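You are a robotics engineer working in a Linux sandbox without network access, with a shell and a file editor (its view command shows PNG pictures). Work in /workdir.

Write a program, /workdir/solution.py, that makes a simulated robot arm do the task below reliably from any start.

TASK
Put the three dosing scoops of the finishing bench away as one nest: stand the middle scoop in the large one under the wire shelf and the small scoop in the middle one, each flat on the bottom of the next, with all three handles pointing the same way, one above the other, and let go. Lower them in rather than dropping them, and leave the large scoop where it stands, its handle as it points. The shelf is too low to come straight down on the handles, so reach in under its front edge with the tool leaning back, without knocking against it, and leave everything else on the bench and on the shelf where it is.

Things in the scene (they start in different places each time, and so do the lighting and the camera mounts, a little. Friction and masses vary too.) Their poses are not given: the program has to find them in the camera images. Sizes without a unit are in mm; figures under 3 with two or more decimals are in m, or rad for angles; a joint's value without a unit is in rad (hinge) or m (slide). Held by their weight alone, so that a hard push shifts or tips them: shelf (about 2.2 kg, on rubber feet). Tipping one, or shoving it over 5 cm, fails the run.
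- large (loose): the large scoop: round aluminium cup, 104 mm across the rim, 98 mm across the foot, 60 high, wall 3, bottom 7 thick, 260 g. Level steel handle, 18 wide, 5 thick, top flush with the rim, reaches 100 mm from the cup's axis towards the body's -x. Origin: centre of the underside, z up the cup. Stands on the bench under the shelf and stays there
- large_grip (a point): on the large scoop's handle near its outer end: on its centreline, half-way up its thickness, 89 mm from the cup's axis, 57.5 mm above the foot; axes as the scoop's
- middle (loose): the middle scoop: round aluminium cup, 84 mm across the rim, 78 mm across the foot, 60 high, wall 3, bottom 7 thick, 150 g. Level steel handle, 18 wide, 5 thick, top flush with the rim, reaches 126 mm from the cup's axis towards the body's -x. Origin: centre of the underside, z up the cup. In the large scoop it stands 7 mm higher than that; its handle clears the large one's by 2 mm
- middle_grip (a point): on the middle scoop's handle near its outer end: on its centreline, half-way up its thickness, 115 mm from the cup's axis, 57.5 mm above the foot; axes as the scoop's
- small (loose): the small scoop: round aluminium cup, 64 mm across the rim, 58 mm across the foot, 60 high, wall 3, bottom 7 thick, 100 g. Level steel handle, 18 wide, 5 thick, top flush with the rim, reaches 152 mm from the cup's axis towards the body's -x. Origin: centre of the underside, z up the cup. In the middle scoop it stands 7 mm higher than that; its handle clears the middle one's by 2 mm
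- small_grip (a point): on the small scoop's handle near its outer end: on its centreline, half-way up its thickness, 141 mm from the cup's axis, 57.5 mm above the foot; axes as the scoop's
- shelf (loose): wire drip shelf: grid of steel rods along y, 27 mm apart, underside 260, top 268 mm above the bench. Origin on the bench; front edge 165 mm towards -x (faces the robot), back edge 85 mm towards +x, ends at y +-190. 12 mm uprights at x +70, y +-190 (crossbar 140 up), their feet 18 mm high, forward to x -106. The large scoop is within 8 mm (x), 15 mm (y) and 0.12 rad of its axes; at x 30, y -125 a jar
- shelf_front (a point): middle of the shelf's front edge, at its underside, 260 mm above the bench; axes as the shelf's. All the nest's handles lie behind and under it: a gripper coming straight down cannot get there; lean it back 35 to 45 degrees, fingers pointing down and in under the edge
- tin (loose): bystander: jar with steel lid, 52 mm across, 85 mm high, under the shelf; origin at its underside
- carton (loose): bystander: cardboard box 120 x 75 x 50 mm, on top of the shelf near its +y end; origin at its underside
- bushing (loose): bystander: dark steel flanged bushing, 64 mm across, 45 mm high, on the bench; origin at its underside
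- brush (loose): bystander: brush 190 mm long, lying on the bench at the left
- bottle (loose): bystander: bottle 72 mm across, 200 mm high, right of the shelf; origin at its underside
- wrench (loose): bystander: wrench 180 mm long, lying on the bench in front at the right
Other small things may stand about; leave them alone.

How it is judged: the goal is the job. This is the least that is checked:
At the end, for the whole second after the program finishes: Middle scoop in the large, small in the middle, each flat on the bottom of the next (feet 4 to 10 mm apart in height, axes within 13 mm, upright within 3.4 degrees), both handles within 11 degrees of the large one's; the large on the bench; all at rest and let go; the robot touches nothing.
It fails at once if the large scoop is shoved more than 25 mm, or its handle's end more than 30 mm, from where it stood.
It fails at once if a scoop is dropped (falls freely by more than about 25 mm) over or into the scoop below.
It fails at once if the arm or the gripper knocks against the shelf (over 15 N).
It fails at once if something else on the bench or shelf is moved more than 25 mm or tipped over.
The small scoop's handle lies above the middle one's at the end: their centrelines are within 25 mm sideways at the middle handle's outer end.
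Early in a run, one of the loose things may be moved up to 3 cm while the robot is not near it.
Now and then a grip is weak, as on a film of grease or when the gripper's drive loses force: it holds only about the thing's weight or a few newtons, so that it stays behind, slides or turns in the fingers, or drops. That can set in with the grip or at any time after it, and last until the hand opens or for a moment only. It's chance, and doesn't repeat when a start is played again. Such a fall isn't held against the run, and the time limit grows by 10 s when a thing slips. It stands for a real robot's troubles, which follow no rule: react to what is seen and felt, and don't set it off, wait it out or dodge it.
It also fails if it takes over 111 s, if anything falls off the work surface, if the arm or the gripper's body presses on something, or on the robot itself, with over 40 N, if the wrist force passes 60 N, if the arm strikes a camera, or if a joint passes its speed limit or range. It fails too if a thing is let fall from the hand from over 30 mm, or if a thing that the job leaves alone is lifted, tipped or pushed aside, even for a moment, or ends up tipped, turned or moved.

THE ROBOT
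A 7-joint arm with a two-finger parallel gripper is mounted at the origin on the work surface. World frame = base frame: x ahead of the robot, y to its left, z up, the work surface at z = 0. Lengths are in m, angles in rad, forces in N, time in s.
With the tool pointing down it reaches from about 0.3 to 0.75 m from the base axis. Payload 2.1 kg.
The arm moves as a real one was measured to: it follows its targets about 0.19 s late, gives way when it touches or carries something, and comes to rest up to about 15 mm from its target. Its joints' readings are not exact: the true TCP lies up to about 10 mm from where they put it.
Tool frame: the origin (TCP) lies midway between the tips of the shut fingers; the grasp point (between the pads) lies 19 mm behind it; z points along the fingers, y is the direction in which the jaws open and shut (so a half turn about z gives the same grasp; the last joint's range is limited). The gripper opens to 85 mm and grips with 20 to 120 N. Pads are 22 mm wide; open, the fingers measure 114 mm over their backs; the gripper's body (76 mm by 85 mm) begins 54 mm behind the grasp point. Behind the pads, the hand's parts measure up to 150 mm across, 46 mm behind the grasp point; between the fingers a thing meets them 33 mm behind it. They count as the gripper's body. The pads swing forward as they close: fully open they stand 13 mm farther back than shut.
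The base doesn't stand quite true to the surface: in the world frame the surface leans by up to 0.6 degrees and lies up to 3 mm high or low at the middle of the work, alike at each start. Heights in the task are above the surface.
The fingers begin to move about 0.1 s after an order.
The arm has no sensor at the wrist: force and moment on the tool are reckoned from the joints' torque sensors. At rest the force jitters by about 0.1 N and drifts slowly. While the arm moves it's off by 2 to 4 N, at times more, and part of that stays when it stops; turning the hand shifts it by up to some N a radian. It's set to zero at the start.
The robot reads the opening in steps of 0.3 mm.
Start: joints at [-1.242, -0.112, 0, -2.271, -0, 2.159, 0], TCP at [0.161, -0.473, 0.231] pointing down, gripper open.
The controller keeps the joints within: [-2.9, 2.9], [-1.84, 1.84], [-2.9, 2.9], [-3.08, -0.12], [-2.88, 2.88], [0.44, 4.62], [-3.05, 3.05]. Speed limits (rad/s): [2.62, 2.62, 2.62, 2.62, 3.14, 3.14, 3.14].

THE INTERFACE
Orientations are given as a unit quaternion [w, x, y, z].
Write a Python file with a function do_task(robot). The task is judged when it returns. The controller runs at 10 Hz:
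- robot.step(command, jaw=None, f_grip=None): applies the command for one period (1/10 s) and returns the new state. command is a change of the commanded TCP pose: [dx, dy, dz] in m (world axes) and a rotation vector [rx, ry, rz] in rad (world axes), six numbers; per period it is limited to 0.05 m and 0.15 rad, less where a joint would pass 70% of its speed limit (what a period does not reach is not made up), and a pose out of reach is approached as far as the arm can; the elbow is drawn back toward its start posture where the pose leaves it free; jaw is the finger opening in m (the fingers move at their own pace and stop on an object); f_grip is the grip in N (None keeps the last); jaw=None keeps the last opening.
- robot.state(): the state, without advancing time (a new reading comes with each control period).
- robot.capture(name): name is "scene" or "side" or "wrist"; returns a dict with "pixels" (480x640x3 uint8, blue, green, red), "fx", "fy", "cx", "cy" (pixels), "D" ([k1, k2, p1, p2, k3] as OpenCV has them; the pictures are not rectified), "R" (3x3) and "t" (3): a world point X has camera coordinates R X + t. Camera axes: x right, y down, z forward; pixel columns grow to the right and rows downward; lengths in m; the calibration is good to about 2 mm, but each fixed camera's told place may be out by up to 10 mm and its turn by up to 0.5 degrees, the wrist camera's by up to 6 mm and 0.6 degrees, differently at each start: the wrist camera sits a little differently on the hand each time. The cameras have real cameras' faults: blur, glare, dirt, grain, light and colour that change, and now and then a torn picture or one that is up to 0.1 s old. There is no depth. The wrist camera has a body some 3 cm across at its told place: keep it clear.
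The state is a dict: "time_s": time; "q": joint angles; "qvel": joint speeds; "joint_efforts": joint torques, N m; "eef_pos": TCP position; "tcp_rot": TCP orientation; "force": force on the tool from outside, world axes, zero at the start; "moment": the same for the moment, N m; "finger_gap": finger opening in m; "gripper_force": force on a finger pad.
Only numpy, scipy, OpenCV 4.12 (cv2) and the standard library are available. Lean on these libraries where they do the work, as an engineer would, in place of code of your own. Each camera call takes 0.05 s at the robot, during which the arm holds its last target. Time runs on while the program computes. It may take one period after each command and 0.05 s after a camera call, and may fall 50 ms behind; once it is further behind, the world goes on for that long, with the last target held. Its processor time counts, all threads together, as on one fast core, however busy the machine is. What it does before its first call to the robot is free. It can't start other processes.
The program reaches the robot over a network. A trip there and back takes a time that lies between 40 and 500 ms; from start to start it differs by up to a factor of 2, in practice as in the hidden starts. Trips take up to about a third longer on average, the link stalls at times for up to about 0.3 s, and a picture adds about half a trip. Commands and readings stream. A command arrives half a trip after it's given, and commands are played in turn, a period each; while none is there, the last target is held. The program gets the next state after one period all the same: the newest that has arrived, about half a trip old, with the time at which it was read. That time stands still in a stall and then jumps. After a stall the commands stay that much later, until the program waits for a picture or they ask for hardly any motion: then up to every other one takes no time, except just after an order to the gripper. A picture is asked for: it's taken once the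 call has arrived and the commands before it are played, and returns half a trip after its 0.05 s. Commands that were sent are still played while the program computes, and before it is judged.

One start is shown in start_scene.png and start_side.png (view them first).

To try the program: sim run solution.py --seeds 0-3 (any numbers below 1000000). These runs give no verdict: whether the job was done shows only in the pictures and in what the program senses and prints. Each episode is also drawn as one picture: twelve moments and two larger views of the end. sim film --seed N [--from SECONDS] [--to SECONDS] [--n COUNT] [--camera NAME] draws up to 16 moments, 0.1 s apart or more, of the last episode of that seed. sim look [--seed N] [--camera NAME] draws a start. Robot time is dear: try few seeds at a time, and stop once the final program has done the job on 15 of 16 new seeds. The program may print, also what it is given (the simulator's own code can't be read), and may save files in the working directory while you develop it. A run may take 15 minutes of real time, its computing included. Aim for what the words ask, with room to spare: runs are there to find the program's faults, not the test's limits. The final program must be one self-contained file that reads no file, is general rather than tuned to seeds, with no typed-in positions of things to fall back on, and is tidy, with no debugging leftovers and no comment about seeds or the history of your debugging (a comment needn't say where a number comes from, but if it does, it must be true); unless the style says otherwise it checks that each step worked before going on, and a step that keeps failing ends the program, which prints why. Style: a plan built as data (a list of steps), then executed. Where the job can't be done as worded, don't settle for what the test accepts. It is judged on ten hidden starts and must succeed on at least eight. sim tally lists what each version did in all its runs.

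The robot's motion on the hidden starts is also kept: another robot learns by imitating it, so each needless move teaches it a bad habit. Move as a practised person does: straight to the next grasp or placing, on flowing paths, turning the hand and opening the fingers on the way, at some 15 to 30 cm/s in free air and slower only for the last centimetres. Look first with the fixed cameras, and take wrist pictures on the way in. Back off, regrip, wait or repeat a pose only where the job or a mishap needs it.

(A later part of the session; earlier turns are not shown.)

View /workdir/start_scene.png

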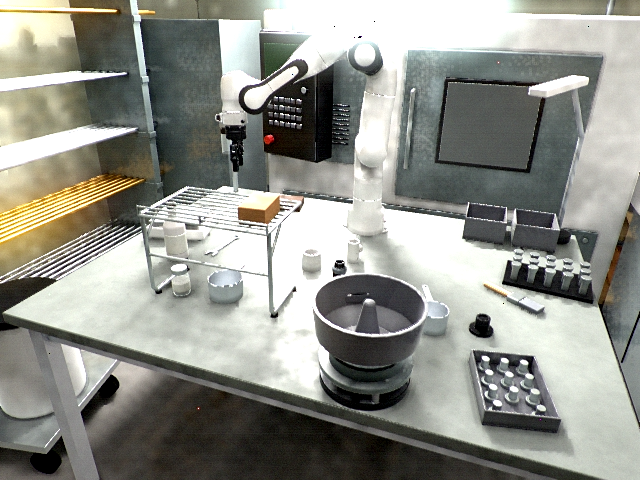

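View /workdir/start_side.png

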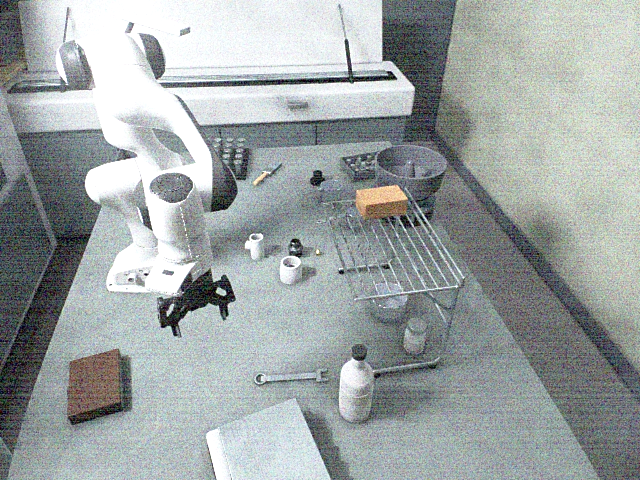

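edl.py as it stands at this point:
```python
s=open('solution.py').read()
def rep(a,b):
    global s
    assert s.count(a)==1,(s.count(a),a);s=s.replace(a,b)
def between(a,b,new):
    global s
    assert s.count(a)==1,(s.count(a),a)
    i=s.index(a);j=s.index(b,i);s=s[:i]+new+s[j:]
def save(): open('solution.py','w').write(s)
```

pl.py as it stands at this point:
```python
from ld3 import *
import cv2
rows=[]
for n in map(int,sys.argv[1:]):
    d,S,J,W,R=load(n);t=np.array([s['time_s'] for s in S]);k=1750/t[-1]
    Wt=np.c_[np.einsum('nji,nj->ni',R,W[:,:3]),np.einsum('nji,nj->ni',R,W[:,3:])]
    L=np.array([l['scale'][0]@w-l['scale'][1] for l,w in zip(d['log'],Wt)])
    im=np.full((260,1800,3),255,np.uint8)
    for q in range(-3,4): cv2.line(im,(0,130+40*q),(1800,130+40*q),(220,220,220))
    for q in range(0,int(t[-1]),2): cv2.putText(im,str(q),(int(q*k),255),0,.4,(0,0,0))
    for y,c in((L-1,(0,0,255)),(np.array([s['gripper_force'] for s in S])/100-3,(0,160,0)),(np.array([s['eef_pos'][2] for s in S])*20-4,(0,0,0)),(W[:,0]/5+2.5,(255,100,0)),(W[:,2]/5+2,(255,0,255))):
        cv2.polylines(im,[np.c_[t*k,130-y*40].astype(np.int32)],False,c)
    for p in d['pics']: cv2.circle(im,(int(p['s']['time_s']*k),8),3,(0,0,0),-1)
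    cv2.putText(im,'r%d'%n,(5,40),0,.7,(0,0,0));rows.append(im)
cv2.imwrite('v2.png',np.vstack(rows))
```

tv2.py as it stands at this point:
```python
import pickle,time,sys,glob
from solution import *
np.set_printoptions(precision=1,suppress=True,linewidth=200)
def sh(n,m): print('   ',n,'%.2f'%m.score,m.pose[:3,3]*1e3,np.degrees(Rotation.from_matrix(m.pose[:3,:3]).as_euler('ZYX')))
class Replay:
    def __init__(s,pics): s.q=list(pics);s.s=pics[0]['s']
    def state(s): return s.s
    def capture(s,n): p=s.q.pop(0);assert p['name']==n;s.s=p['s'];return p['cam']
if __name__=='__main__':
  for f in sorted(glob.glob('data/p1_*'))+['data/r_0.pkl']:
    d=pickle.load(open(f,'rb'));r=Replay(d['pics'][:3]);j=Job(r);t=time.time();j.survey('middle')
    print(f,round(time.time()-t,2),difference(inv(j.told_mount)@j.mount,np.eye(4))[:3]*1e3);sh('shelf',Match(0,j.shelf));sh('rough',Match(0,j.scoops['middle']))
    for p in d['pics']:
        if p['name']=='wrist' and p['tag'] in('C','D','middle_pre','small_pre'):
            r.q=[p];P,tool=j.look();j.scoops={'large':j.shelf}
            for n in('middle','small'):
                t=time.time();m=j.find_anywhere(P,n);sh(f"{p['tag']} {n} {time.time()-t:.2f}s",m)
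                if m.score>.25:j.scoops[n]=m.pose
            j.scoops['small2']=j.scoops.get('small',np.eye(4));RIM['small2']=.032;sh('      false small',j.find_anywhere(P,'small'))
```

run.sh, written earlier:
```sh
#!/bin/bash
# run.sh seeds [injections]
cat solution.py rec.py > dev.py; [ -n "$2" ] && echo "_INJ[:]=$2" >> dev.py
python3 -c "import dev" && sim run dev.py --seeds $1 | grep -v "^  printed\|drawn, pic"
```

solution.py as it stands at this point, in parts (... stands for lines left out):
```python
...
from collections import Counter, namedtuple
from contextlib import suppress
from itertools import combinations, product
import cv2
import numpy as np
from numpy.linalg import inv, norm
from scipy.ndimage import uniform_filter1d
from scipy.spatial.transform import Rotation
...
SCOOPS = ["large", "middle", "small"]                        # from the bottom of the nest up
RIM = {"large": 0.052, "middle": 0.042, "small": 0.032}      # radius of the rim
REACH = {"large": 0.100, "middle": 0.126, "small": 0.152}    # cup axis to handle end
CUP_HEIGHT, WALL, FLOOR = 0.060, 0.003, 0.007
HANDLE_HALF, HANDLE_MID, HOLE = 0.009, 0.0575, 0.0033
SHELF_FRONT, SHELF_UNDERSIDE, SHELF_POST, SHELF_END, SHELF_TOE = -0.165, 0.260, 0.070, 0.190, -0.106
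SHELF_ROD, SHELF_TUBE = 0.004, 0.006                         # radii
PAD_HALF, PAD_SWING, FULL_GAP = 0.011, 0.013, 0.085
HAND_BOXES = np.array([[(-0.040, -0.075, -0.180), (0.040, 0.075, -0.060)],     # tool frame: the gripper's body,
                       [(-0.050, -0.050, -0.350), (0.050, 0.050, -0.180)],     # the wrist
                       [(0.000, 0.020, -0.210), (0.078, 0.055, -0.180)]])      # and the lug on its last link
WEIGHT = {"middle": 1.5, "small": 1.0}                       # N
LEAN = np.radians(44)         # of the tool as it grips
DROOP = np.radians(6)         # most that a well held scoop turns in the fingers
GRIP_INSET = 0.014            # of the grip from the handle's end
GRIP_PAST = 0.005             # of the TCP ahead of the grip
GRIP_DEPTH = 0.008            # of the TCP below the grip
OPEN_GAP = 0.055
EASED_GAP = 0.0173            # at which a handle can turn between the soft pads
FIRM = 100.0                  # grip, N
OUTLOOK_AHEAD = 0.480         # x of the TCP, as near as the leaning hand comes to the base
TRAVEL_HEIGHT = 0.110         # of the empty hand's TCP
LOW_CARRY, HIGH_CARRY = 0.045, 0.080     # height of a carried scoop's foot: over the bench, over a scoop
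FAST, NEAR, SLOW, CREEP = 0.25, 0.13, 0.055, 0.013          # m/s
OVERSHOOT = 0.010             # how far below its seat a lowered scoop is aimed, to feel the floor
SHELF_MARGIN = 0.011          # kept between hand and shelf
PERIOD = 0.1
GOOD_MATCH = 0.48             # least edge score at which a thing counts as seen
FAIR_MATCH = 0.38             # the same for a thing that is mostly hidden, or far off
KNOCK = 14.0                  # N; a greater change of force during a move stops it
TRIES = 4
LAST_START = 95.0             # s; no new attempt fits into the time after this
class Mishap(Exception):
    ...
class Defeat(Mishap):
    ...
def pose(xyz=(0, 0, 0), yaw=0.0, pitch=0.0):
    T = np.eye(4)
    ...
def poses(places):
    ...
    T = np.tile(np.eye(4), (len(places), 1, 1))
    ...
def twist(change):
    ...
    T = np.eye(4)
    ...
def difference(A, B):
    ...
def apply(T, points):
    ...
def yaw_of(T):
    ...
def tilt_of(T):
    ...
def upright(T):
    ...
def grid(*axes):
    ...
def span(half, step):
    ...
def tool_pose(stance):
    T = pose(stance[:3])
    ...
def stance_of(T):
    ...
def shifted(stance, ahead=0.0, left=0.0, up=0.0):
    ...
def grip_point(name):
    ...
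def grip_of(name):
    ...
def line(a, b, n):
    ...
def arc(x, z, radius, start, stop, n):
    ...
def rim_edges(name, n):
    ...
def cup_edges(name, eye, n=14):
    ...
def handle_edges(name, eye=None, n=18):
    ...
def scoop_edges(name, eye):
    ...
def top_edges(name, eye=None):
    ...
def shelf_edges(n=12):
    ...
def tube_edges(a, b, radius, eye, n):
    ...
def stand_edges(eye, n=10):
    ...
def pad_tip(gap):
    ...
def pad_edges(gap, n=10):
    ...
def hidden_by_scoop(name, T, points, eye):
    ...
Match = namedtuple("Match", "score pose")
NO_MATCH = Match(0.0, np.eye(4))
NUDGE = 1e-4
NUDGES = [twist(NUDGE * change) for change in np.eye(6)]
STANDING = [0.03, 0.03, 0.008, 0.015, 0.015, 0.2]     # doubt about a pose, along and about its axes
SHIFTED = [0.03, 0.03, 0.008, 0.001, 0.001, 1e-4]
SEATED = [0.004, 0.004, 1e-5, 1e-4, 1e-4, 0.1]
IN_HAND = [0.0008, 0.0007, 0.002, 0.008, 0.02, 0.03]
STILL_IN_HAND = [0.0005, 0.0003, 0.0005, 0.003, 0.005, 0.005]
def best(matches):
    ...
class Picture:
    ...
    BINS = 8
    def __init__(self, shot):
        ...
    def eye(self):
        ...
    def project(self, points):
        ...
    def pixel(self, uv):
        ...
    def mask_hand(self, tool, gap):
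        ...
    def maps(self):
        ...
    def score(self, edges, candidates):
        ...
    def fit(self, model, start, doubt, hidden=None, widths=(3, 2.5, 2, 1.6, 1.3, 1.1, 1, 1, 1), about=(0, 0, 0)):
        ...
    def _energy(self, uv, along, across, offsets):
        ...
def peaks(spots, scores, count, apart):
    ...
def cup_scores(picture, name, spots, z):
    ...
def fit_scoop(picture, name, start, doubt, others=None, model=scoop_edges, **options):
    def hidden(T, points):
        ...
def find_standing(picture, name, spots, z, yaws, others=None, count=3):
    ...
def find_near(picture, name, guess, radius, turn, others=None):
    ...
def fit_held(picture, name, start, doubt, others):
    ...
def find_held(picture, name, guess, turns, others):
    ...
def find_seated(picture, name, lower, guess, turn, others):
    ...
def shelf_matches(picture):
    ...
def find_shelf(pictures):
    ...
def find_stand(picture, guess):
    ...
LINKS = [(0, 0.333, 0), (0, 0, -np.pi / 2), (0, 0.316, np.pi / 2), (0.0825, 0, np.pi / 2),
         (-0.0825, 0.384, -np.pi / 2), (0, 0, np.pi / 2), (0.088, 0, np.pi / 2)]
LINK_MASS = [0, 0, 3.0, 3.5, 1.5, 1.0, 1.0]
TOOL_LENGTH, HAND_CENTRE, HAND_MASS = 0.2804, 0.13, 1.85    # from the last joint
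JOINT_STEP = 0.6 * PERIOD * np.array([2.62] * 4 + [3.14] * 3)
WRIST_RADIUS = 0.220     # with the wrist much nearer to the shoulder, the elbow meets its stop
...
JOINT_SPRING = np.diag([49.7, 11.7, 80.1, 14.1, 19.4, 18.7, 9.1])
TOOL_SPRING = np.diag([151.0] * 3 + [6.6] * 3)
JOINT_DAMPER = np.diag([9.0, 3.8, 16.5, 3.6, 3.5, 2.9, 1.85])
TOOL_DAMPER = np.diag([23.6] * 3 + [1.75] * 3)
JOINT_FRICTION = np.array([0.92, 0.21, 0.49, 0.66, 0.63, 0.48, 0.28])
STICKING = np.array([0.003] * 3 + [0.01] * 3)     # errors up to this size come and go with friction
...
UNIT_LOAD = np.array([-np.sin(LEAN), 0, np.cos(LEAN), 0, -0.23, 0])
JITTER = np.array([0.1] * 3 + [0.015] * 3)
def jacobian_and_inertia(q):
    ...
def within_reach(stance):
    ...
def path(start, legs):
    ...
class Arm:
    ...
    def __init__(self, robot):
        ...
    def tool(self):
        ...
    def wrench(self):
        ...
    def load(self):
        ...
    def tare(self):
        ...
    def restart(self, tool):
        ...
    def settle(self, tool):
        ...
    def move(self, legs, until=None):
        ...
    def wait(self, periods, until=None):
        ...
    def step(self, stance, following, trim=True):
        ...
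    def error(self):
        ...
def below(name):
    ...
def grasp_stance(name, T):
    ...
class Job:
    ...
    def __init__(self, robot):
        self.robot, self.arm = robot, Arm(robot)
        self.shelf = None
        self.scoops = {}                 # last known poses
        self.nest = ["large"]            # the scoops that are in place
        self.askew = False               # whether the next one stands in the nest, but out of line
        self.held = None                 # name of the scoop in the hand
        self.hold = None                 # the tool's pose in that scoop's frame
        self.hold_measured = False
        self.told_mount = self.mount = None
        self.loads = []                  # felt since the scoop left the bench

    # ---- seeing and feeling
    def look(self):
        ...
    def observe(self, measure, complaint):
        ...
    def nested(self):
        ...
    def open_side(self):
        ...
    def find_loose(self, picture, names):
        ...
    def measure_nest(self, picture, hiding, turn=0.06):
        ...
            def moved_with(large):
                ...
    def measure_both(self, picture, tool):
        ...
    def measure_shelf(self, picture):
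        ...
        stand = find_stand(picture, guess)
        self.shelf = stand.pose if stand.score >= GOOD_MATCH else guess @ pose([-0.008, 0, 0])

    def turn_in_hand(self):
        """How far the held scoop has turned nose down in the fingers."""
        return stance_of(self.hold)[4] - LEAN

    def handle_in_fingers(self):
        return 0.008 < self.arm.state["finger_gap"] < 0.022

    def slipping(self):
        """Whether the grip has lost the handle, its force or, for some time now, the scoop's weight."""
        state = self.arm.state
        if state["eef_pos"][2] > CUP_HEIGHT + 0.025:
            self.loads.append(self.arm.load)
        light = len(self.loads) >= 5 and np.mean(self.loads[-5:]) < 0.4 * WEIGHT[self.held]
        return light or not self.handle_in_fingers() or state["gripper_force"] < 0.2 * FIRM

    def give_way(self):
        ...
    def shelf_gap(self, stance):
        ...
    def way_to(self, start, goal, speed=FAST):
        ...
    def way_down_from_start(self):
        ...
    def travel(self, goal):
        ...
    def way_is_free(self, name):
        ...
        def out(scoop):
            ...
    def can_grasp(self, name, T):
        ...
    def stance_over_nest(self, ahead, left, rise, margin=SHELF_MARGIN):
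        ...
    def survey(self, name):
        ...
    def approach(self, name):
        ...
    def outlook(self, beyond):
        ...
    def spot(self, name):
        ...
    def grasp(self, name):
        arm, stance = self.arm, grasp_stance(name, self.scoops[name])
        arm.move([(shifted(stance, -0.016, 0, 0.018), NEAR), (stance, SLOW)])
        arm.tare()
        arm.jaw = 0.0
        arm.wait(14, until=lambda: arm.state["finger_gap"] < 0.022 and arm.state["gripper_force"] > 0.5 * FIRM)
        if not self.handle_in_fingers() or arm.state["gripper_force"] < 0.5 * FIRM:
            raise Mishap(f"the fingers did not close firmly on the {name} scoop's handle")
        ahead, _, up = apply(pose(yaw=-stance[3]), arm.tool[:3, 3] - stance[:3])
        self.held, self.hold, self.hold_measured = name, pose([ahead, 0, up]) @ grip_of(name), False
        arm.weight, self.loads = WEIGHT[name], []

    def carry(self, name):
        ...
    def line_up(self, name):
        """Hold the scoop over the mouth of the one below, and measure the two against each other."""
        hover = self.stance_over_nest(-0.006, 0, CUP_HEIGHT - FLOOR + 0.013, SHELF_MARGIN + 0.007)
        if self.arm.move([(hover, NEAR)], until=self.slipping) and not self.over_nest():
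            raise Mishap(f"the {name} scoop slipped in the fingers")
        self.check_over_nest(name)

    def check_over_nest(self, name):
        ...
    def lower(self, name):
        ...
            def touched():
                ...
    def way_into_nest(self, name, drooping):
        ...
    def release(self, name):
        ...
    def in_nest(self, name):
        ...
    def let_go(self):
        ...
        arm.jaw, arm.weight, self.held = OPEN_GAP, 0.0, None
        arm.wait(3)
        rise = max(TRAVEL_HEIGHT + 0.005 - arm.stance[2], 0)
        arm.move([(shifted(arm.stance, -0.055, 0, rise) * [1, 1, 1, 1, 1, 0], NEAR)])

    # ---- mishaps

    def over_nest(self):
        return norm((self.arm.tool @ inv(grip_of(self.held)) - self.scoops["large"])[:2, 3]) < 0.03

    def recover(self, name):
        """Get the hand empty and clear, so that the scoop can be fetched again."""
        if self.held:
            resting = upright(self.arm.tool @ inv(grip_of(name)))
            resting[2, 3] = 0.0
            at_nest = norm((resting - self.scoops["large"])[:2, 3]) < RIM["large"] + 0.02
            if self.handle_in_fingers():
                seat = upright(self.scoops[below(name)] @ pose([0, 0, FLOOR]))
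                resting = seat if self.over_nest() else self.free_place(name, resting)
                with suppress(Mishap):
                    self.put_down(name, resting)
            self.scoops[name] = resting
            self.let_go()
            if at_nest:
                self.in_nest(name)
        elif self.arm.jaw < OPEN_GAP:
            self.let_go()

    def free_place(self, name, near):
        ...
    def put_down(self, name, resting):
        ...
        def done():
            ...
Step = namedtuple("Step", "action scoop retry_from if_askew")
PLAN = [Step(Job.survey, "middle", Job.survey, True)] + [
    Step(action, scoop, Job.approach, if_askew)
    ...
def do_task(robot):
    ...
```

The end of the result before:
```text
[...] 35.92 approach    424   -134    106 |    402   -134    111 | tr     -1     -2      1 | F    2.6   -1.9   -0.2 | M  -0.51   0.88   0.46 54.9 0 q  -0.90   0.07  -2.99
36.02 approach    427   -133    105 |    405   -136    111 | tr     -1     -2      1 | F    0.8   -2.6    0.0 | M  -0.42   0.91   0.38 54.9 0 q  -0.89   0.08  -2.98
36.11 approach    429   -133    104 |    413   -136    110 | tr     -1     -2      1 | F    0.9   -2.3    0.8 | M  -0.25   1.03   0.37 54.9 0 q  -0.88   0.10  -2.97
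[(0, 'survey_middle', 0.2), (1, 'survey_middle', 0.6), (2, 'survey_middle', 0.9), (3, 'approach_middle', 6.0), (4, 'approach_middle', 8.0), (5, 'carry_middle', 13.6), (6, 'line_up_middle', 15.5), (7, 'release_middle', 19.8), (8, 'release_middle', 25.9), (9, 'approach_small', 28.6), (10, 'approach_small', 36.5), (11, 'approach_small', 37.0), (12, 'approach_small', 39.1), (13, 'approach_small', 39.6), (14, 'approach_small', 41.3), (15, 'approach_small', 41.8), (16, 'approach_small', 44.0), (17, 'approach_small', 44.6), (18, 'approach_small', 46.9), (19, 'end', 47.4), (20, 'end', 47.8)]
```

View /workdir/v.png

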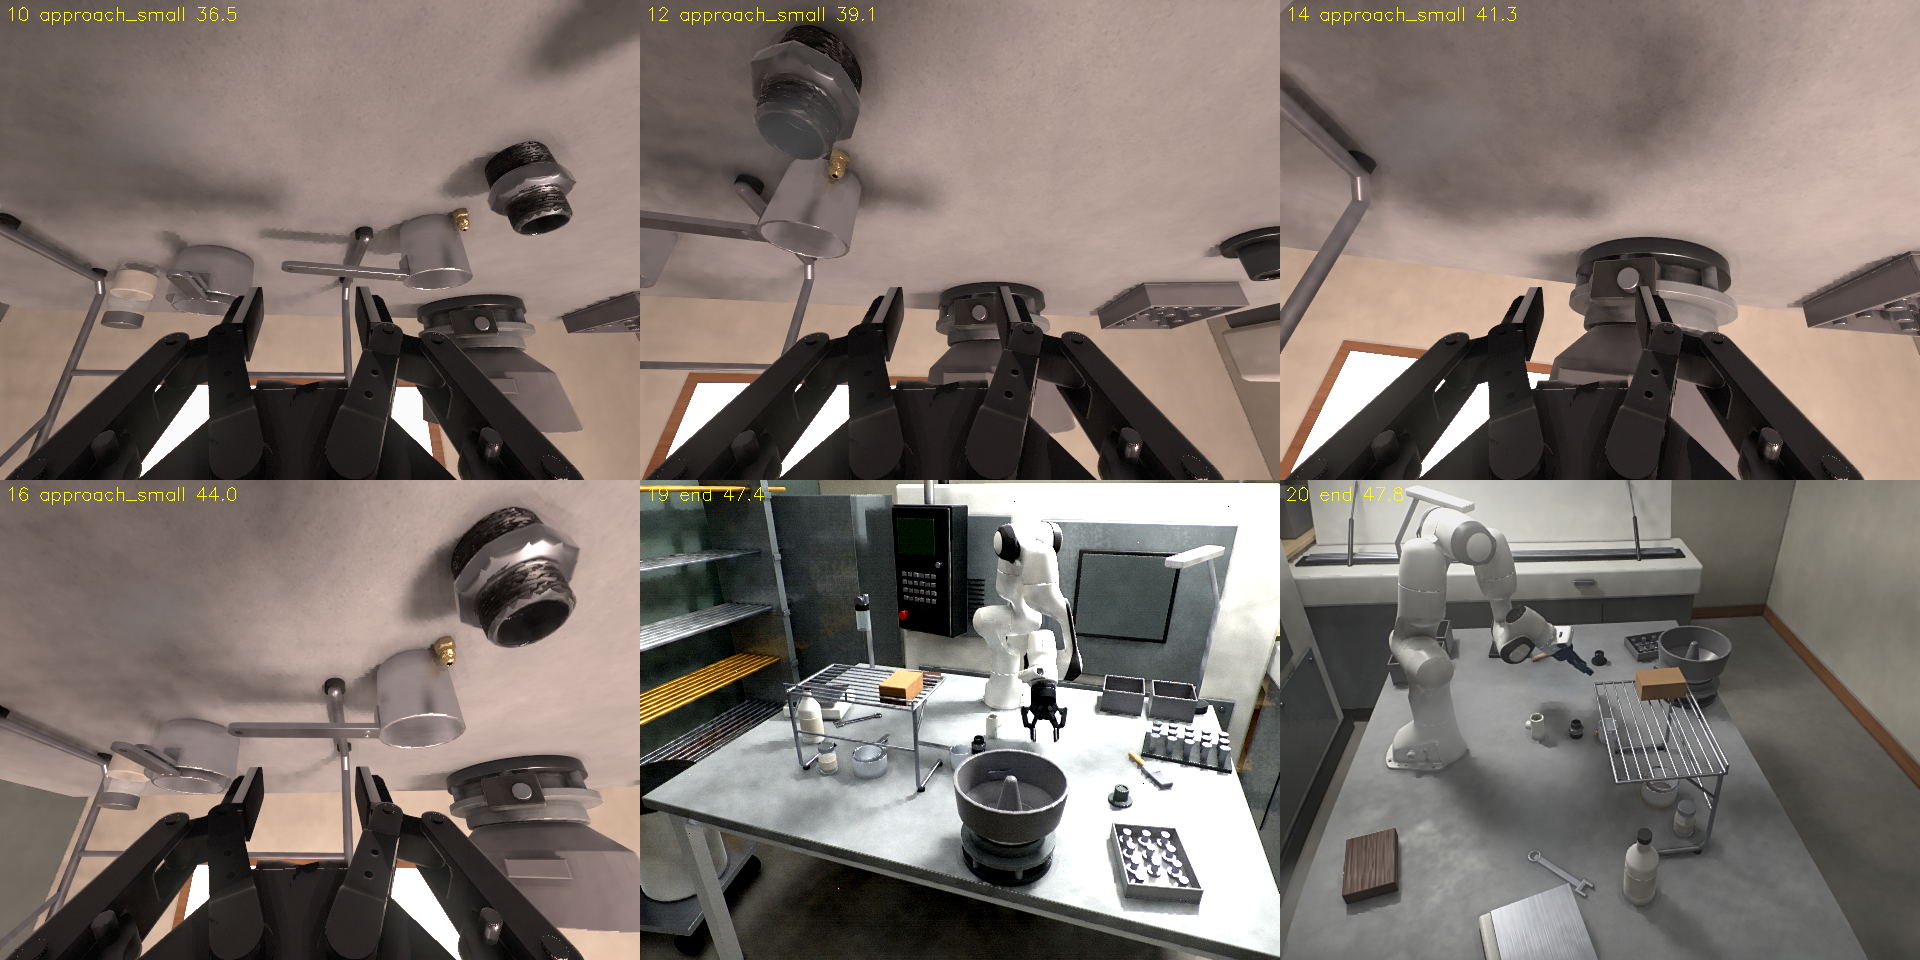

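```bash
cd /workdir && python3 - <<'E'
from edl import *
rep('''        return light or not self.handle_in_fingers() or state["gripper_force"] < 0.2 * FIRM
''','''        if light or not self.handle_in_fingers() or state["gripper_force"] < 0.5 * FIRM:
            self.slipped_at = self.arm.tool
        return self.slipped_at is not None
''')
rep("        self.loads = []                  # felt since the scoop left the bench\n","        self.loads = []                  # felt since the scoop left the bench\n        self.slipped_at = None           # the tool's pose when a slip was felt\n")
rep("arm.weight, self.loads = WEIGHT[name], []","arm.weight, self.loads, self.slipped_at = WEIGHT[name], [], None")
rep('''            resting = upright(self.arm.tool @ inv(grip_of(name)))
            resting[2, 3] = 0.0
            at_nest = norm((resting - self.scoops["large"])[:2, 3]) < RIM["large"] + 0.02
''','''            # A cup that has swung down stays behind on the bench while the arm brakes.
            resting = upright((self.arm.tool if self.slipped_at is None else self.slipped_at) @ inv(grip_of(name)))
            resting[2, 3] = 0.0
            at_nest = self.off_nest() < RIM["large"] + 0.02
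''')
rep("seat if self.over_nest() else","seat if self.off_nest() < OVER_NEST else")
rep("and not self.over_nest():","and self.off_nest() > OVER_NEST:")
between("    def over_nest(self)","    def recover(",'')
rep('''    def handle_in_fingers(self):''','''    def off_nest(self):
        """How far from the nest's axis the hand would hold the scoop."""
        return norm((self.arm.tool @ inv(grip_of(self.held)) - self.scoops["large"])[:2, 3])

    def handle_in_fingers(self):''')
rep("SHELF_MARGIN = 0.011 ","OVER_NEST = 0.030             # from this near, a slipping scoop is best led on into the nest\nSHELF_MARGIN = 0.011 ")
save()
E
./run.sh 11-14 | grep -v "^               \(hold\|large 0\)"; sim tally | tail -2
```

```text
seed 11: ran (38.53 s, 1.63 s of it while the program computed)
  peaks (forces smoothed over 0.04 s; joint_speed as a share of its limit): {'wrist_N': 2.57, 'joint_speed': 0.33}
        1.0 survey_middle  shelf 0.00 622.6 -265.3 0.0 | -4.4 0.0 0.0
        6.0 approach_middle  0.00 644.4 153.0 5.3 | 15.7 -1.2 1.7
    8.8 s, carry: the middle scoop slipped in the fingers
        11.5 approach_middle  0.00 644.8 150.0 4.2 | 11.1 -1.2 1.1
        15.9 carry_middle h57,h57,h44,h57,h45,h41 held-lower 0.00 -45.9 73.4 80.0 | 4.7 0.3 1.4
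               large in shelf 0.00 -7.1 10.0 -0.5 | -3.7 0.3 -0.7
            gap 38.2 lean 44.3
        17.6 line_up_middle h60,h52,h51,h50 held-lower 0.00 -2.3 3.5 77.3 | 0.8 -1.1 -1.6
               large in shelf 0.00 -6.2 12.7 4.1 | -5.6 -0.2 -0.3
            gap 12.5 lean 46.3
        21.9 release_middle s63 large 0.00 618.4 -240.8 1.6 | -9.0 -1.0 1.9
               middle 0.00 -3.5 2.6 7.0 | -0.6 0.0 -0.0
        24.9 approach_small  0.00 626.7 329.6 7.2 | 15.0 -1.3 0.1
        29.9 carry_small h70,h67,h71,h70,h67,h66,s63 held-lower 0.00 -49.4 94.0 70.8 | -0.0 1.5 -1.5
               large in shelf 0.00 -5.8 13.3 3.4 | -5.8 -0.0 -1.1
            gap 45.7 lean 43.7
        31.7 line_up_small h61,h47,h60,h50,s66 held-lower 0.00 -4.4 6.3 78.2 | 0.7 0.6 -1.7
               large in shelf 0.00 -7.0 13.2 0.0 | -5.6 0.1 0.7
            gap 18.2 lean 44.5
        36.3 release_small s60,s66 large 0.00 618.9 -240.4 1.6 | -9.0 -1.0 1.8
               middle 0.00 -4.4 2.8 7.0 | -2.1 0.0 -0.0
               small 0.00 -2.9 1.4 7.0 | 1.4 0.0 -0.0
    The three scoops are nested.
    record 15
seed 12: ran (33.08 s, 1.73 s of it while the program computed)
  peaks (forces smoothed over 0.04 s; joint_speed as a share of its limit): {'wrist_N': 2.82, 'joint_speed': 0.32}
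        0.7 survey_middle  shelf 0.00 619.0 -238.7 0.0 | -4.4 0.0 0.0
        6.8 approach_middle  0.00 653.0 191.9 5.3 | 8.1 -0.5 1.0
        11.2 carry_middle h73,h67,h73,h73,h67,h73 held-lower 0.00 -64.4 101.9 77.0 | 2.7 1.1 0.9
               large in shelf 0.00 1.4 -10.9 -2.3 | -4.3 -0.1 -0.9
            gap 42.1 lean 43.8
        13.1 line_up_middle h70,h47,h71,h50 held-lower 0.00 -0.9 2.4 77.3 | 0.6 -2.3 -1.2
               large in shelf 0.00 -3.4 -7.9 0.3 | -5.7 -0.1 0.1
            gap 13.0 lean 47.5
        17.1 release_middle s65 large 0.00 624.6 -247.2 0.8 | -7.9 -0.9 1.3
               middle 0.00 -3.3 2.0 7.0 | -0.1 0.0 0.0
        20.0 approach_small  0.00 609.5 349.0 8.1 | 21.8 -1.1 1.1
        24.7 carry_small h64,h60,h65,h64,h60,h57,s65 held-lower 0.00 -53.1 95.5 66.7 | -0.3 3.8 -1.0
               large in shelf 0.00 1.2 -9.7 0.2 | -5.3 -0.0 -0.5
            gap 42.6 lean 43.6
        26.6 line_up_small h57,h46,h37,h38,s64 held-lower 0.00 -0.5 2.4 75.8 | -0.4 0.8 -1.1
               large in shelf 0.00 -3.8 -8.3 1.0 | -5.3 -0.1 0.1
            gap 20.7 lean 46.6
        31.0 release_small s73,s67 large 0.00 625.4 -246.8 1.0 | -7.9 -0.9 1.2
               middle 0.00 -1.3 3.6 7.0 | -0.2 -0.0 -0.0
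               small 0.00 -3.9 0.6 7.0 | 0.7 0.0 0.0
    The three scoops are nested.
    record 12
seed 13: ran (35.05 s, 1.69 s of it while the program computed)
  peaks (forces smoothed over 0.04 s; joint_speed as a share of its limit): {'wrist_N': 2.65, 'joint_speed': 0.36}
        0.9 survey_middle  shelf 0.00 628.8 -273.4 0.0 | 3.2 0.0 0.0
        7.6 approach_middle  0.00 586.6 351.9 5.0 | 23.8 -1.1 1.9
        13.1 carry_middle h71,h62,h70,h70,h62,h62 held-lower 0.00 -49.8 102.7 84.6 | -6.1 0.7 -0.7
               large in shelf 0.00 8.5 -2.3 4.0 | 7.0 -0.2 -0.5
            gap 34.2 lean 44.2
        15.1 line_up_middle h75,h74,h72,h62 held-lower 0.00 2.8 -0.4 81.5 | 0.6 -5.4 -1.9
               large in shelf 0.00 4.4 2.5 -0.8 | 5.7 -0.2 0.3
            gap 16.9 lean 50.4
        19.3 release_middle s70 large 0.00 631.9 -269.5 -5.6 | 9.0 0.0 1.2
               middle 0.00 -1.1 -0.3 7.0 | -0.6 0.0 -0.0
        22.0 approach_small  0.00 618.0 148.1 3.4 | 16.9 -1.1 1.0
        26.8 carry_small h59,h55,h59,h61,h55,h59,s64 held-lower 0.00 -49.3 94.9 77.4 | -1.4 0.8 -1.5
               large in shelf 0.00 5.9 1.8 -1.2 | 6.0 -0.1 0.2
            gap 57.5 lean 44.5
        28.6 line_up_small h57,h62,h50,h46,s66 held-lower 0.00 -3.2 -0.2 76.2 | 0.4 0.0 -2.1
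               large in shelf 0.00 2.8 2.8 -0.0 | 5.7 -0.2 0.3
            gap 19.4 lean 45.0
        32.9 release_small s67,s70 large 0.00 631.5 -268.7 -6.0 | 9.0 0.0 1.2
               middle 0.00 -0.9 2.1 7.0 | -2.4 0.0 -0.0
               small 0.00 -0.2 -0.2 7.0 | 1.0 0.0 -0.0
    The three scoops are nested.
    record 13
seed 14: ran (36.52 s, 1.64 s of it while the program computed)
  peaks (forces smoothed over 0.04 s; joint_speed as a share of its limit): {'wrist_N': 3.18, 'joint_speed': 0.41}
        1.1 survey_middle  shelf 0.00 643.1 -264.2 0.0 | 4.2 0.0 0.0
        8.1 approach_middle  0.00 608.1 346.8 6.2 | 10.1 -1.1 0.9
        13.6 carry_middle h75,h69,h75,h75,h73,h69 held-lower 0.00 -52.6 105.9 82.8 | -3.2 0.8 -0.1
               large in shelf 0.00 9.8 -3.7 0.4 | 4.9 -0.0 -0.3
            gap 35.6 lean 44.2
        15.6 line_up_middle h73,h73,h53,h68 held-lower 0.00 2.0 -2.8 79.2 | 0.6 -4.8 -0.3
               large in shelf 0.00 5.1 0.1 0.4 | 4.0 -0.2 -0.2
            gap 16.8 lean 49.5
        20.1 release_middle s70 large 0.00 646.4 -262.7 -5.4 | 7.0 -0.3 -0.2
               middle 0.00 -2.1 -0.4 7.0 | 1.0 0.0 0.0
        22.9 approach_small  0.00 602.0 180.9 5.1 | 13.1 -1.4 0.7
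        27.6 carry_small h64,h62,h63,h64,h66,h50,s65 held-lower 0.00 -50.3 97.0 78.9 | -1.4 0.7 -0.4
               large in shelf 0.00 9.3 -0.5 3.1 | 3.6 0.0 0.0
            gap 52.7 lean 44.2
        29.8 line_up_small h66,h55,h59,h66,s66 held-lower 0.00 -1.5 -0.2 77.6 | -0.0 -0.2 -0.3
               large in shelf 0.00 6.4 -2.6 3.9 | 5.1 -0.1 -0.3
            gap 12.8 lean 44.6
        34.1 release_small s68,s70 large 0.00 646.6 -262.2 -5.6 | 7.0 -0.2 -0.2
               middle 0.00 0.7 -0.6 7.0 | -0.9 0.0 0.0
               small 0.00 0.3 -0.6 7.0 | 0.6 0.0 -0.0
    The three scoops are nested.
    record 14
4 run
version 12, dev.py: 4 runs, on seeds 11-14; peak wrist force 3 N, highest fall 0 mm, largest shift of a thing to be left alone 0 mm
The program as it stands hasn't run.
```

```bash
cd /workdir && python3 pl.py 12 13 14 15; cat > fin.py <<'E'
import pickle,sys,cv2,numpy as np
from solution import *
ims=[]
for n in sys.argv[1:]:
    d=pickle.load(open(f'data/r_{n}.pkl','rb'));L=d['pics'][-1]['job']['scoops']['large']
    for p,h in((d['pics'][-3],60),(d['pics'][-1],50)):
        P=Picture(p['cam']);c=P.project(apply(L,[-.03,0,.045])).astype(int);im=cv2.undistort(p['cam']['pixels'],P.K,np.array(p['cam']['D']))[c[1]-h:c[1]+h,c[0]-h:c[0]+h]
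        ims.append(cv2.resize(cv2.convertScaleAbs(im,alpha=125/im.mean()),(400,400),interpolation=cv2.INTER_CUBIC))
while len(ims)%4: ims.append(ims[0]*0)
cv2.imwrite('v.png',np.vstack([np.hstack(ims[i:i+4]) for i in range(0,len(ims),4)]))
E
python3 fin.py 12 13 14 15
```

View /workdir/v2.png

View /workdir/v.png

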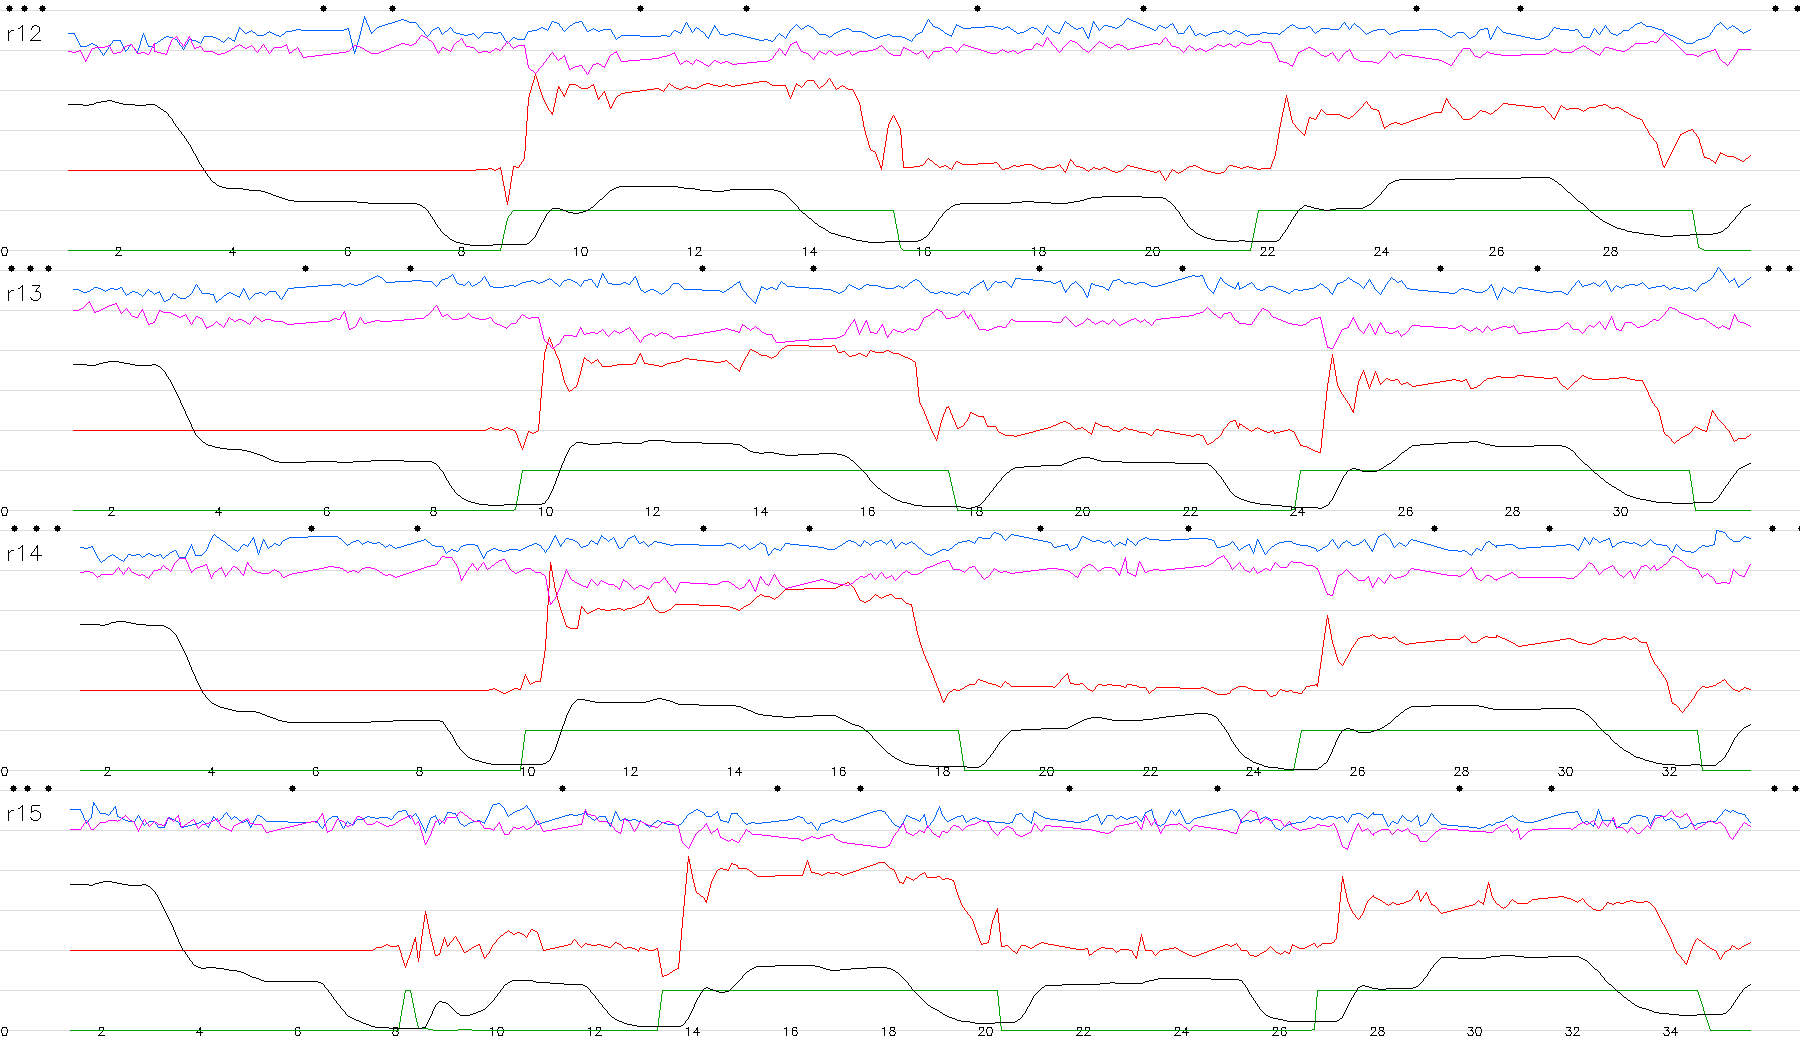

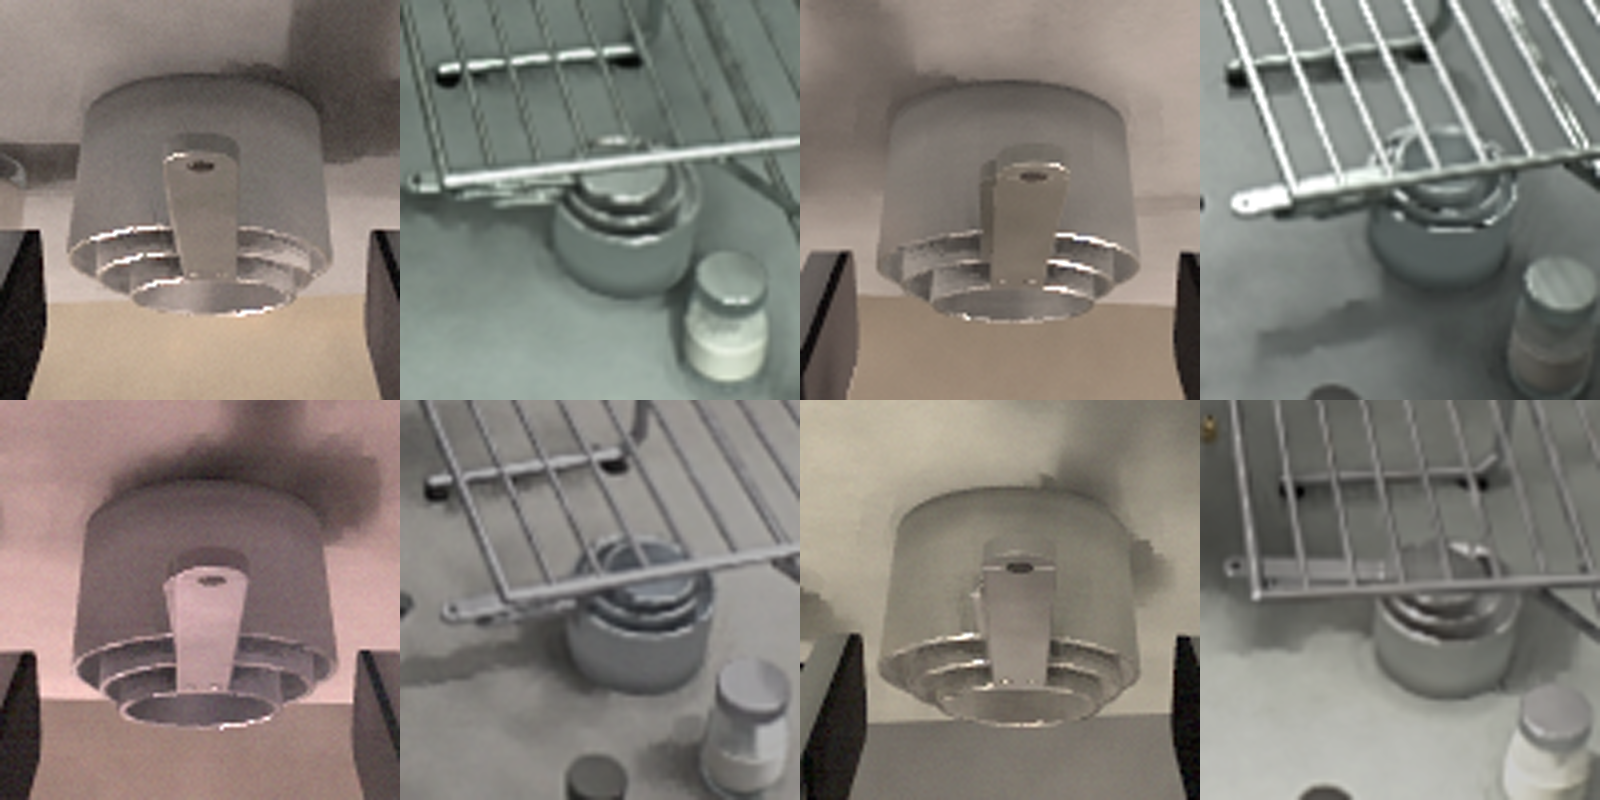

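```bash
cd /workdir && cat > t14.py <<'E'
import pickle,sys,time,solution as S
from solution import *
from tv2 import Replay
np.set_printoptions(precision=1,suppress=True,linewidth=200)
rng=np.random.default_rng(0)
def degrade(c,noise,blur):
    c=dict(c);p=c['pixels'].astype(np.float32)
    if blur: p=cv2.GaussianBlur(p,(0,0),blur)
    c['pixels']=np.clip(p+rng.normal(0,noise*p[:150].mean()/100,p.shape),0,255).astype(np.uint8);return c
noise,blur=float(sys.argv[1]),float(sys.argv[2])
for n in sys.argv[3:]:
    d=pickle.load(open(f'data/r_{n}.pkl','rb'))
    for p in d['pics']:
        if p['name']=='wrist': p['cam']=degrade(p['cam'],noise,blur)
    r=Replay(d['pics'][:3]);j=Job(r)
    try: j.survey('middle')
    except Mishap as e: print(n,e);continue
    out=[]
    for k,p in enumerate(d['pics'][:-2]):
        if p['name']!='wrist' or k<3: continue
        s=p['job'];nx=d['pics'][k+1]['job'];r.q=[p];P,tool=j.look();j.scoops,j.nest,j.held,j.hold,j.shelf,j.hold_measured=dict(s['scoops']),list(s['nest']),s['held'],s['hold'],s['shelf'],s['hm']
        if p['tag'].startswith('appr'):
            name=p['tag'].split('_')[1];T=nx['scoops'].get(name)
            if T is None: continue
            if k==3:
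                f=j.find_loose(P,['middle','small']);out.append('L['+' '.join('%s%.0f/%.0f'%(q[0],m.score*100,norm((m.pose-nx['scoops'][q])[:2,3])*1e3) for q,m in f.items())+']')
            else: m=find_near(P,name,T,.045,.5);out.append('%s%.0f/%.0f'%(name[0],m.score*100,norm((m.pose-T)[:2,3])*1e3))
        else:
            sc=[];o=S.Match;fn,fs,fc=S.find_near,S.find_seated,S.fit_scoop
            def w(f,test=lambda a:True):
                def g(*a,**kw):
                    m=f(*a,**kw)
                    if test(a): sc.append(m.score)
                    return m
                return g
            S.find_near,S.find_seated,S.fit_scoop=w(fn),w(fs),w(fc,lambda a:a[3] is SHIFTED)
            ok=j.measure_both(P,tool) if j.held else j.measure_nest(P,{},.21)
            S.find_near,S.find_seated,S.fit_scoop=fn,fs,fc
            top=j.nest[-1]
            out.append(p['tag'][:2]+('' if ok else '!')+'['+','.join('%.0f'%(x*100) for x in sc)+']%.0f'%(norm((j.scoops[top]-nx['scoops'][top])[:2,3])*1e3)+('t%.0f'%np.degrees(j.turn_in_hand()) if j.held and abs(j.turn_in_hand())>.06 else ''))
    print(n,*out)
E
for a in "0 0" "4 0.7" "7 1.0"; do echo == $a; python3 t14.py $a 6 7 8 9 12 13 14 15; done
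```

```text
== 0 0
6 L[m56/0 s62/0] ca[66]0 li[58]0 re[66,65]0 s69/0 ca[70,60]0 li[70,54]0 re[67,56,63]0
7 m66/0 ca[66]0 li[67]0 re[63,66]0 s67/0 ca[70,53]5 li![71,41]2 re[67,63,68]0
8 m64/0 ca[67]0 li[67]0 re[68,69]0 s65/0 ca[68,64]0 li[64,62]0t8 re[67,58,69]0
9 m67/0 ca[64]0t4 li[65]0t17 re[66,61]0 s69/0 ca[63,58]0 li[67,66]0 re[70,67,70]0
12 m62/0 ca[65]0 li[65]0 re[65,65]0 s73/0 ca[69,65]0 li[68,64]0 re[68,73,67]0
13 m70/0 ca[69]0 li[65]0 re[68,70]0 s66/0 ca[68,64]0 li[68,66]0 re[70,67,70]0
14 m69/0 ca[66]0 li[65]0 re[70,70]0 s69/0 ca[69,65]0 li[68,66]0 re[68,68,70]0
15 m71/0 ca[62]0 li[62]0 re[65,63]0 s67/0 ca[66,63]0 li[68,66]0 re[64,60,66]0
== 4 0.7
6 L[m53/1 s60/1] ca[62]0 li![45]3 re[64,61]1 s63/0 ca[67,56]3 li[67,48]1 re[65,51,57]0
7 m60/1 ca[58]0 li[64]0 re[57,59]3 s53/2 ca[66,52]6 li![64,39]2 re[62,49,61]1
8 m61/2 ca[65]1 li[63]1 re[64,67]2 s63/0 ca[66,59]0 li[59,58]1t8 re[64,60,67]1
9 m63/0 ca[60]0t4 li[64]1t17 re[64,56]1 s66/0 ca[59,51]2 li[67,64]0 re[65,62,63]1
12 m58/0 ca[63]1 li[63]0 re[61,61]2 s62/2 ca[66,62]2t4 li[68,58]0 re[65,67,62]1
13 m67/1 ca[57]0 li[52]1 re[67,57]2 s59/1 ca[66,53]1 li[66,50]0t14 re[66,58,62]2
14 m67/2 ca[65]1 li[63]0 re[67,68]2 s68/0 ca[67,64]2 li[67,64]0 re[67,64,67]0
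15 m66/0 ca[55]0 li[54]1 re[64,59]0 s61/2 ca[65,56]4 li[67,62]1 re[63,54,57]0
== 7 1.0
6 L[m51/2 s56/2] ca[56]0 li![46]3 re[59,59]2 s53/4 ca[62,52]1 li![62,44]6 re![61,45,53]2
7 m56/2 ca[49]1 li[60]1t10 re[53,53]3 s47/4 ca![61,42]2 li![57,36]2 re![60,40,53]4
8 m58/3 ca[62]1 li[61]1 re[63,66]2 s62/0 ca[65,57]0 li[58,57]2t8 re[62,55,65]2
9 m58/1 ca[52]0t4 li[62]1t11 re[60,50]3 s60/1 ca![54,46]5 li[63,58]1 re[63,52,56]2
12 m54/1 ca[60]2 li[60]0 re[60,58]3 s44/8 ca[63,59]2t4 li[64,53]1 re[63,63,56]2
13 m62/1 ca![45]13 li[51]0 re[64,49]3 s44/1 ca![62,46]4 li![64,48]6 re[63,49,51]3
14 m63/3 ca[65]3 li[62]1 re[65,68]2 s66/1 ca[65,63]3 li[66,62]1 re[66,62,63]1
15 m60/1 ca[51]0 li![48]3 re[62,52]0 s53/4 ca[63,50]6 li[63,57]1 re[61,49,50]1
```

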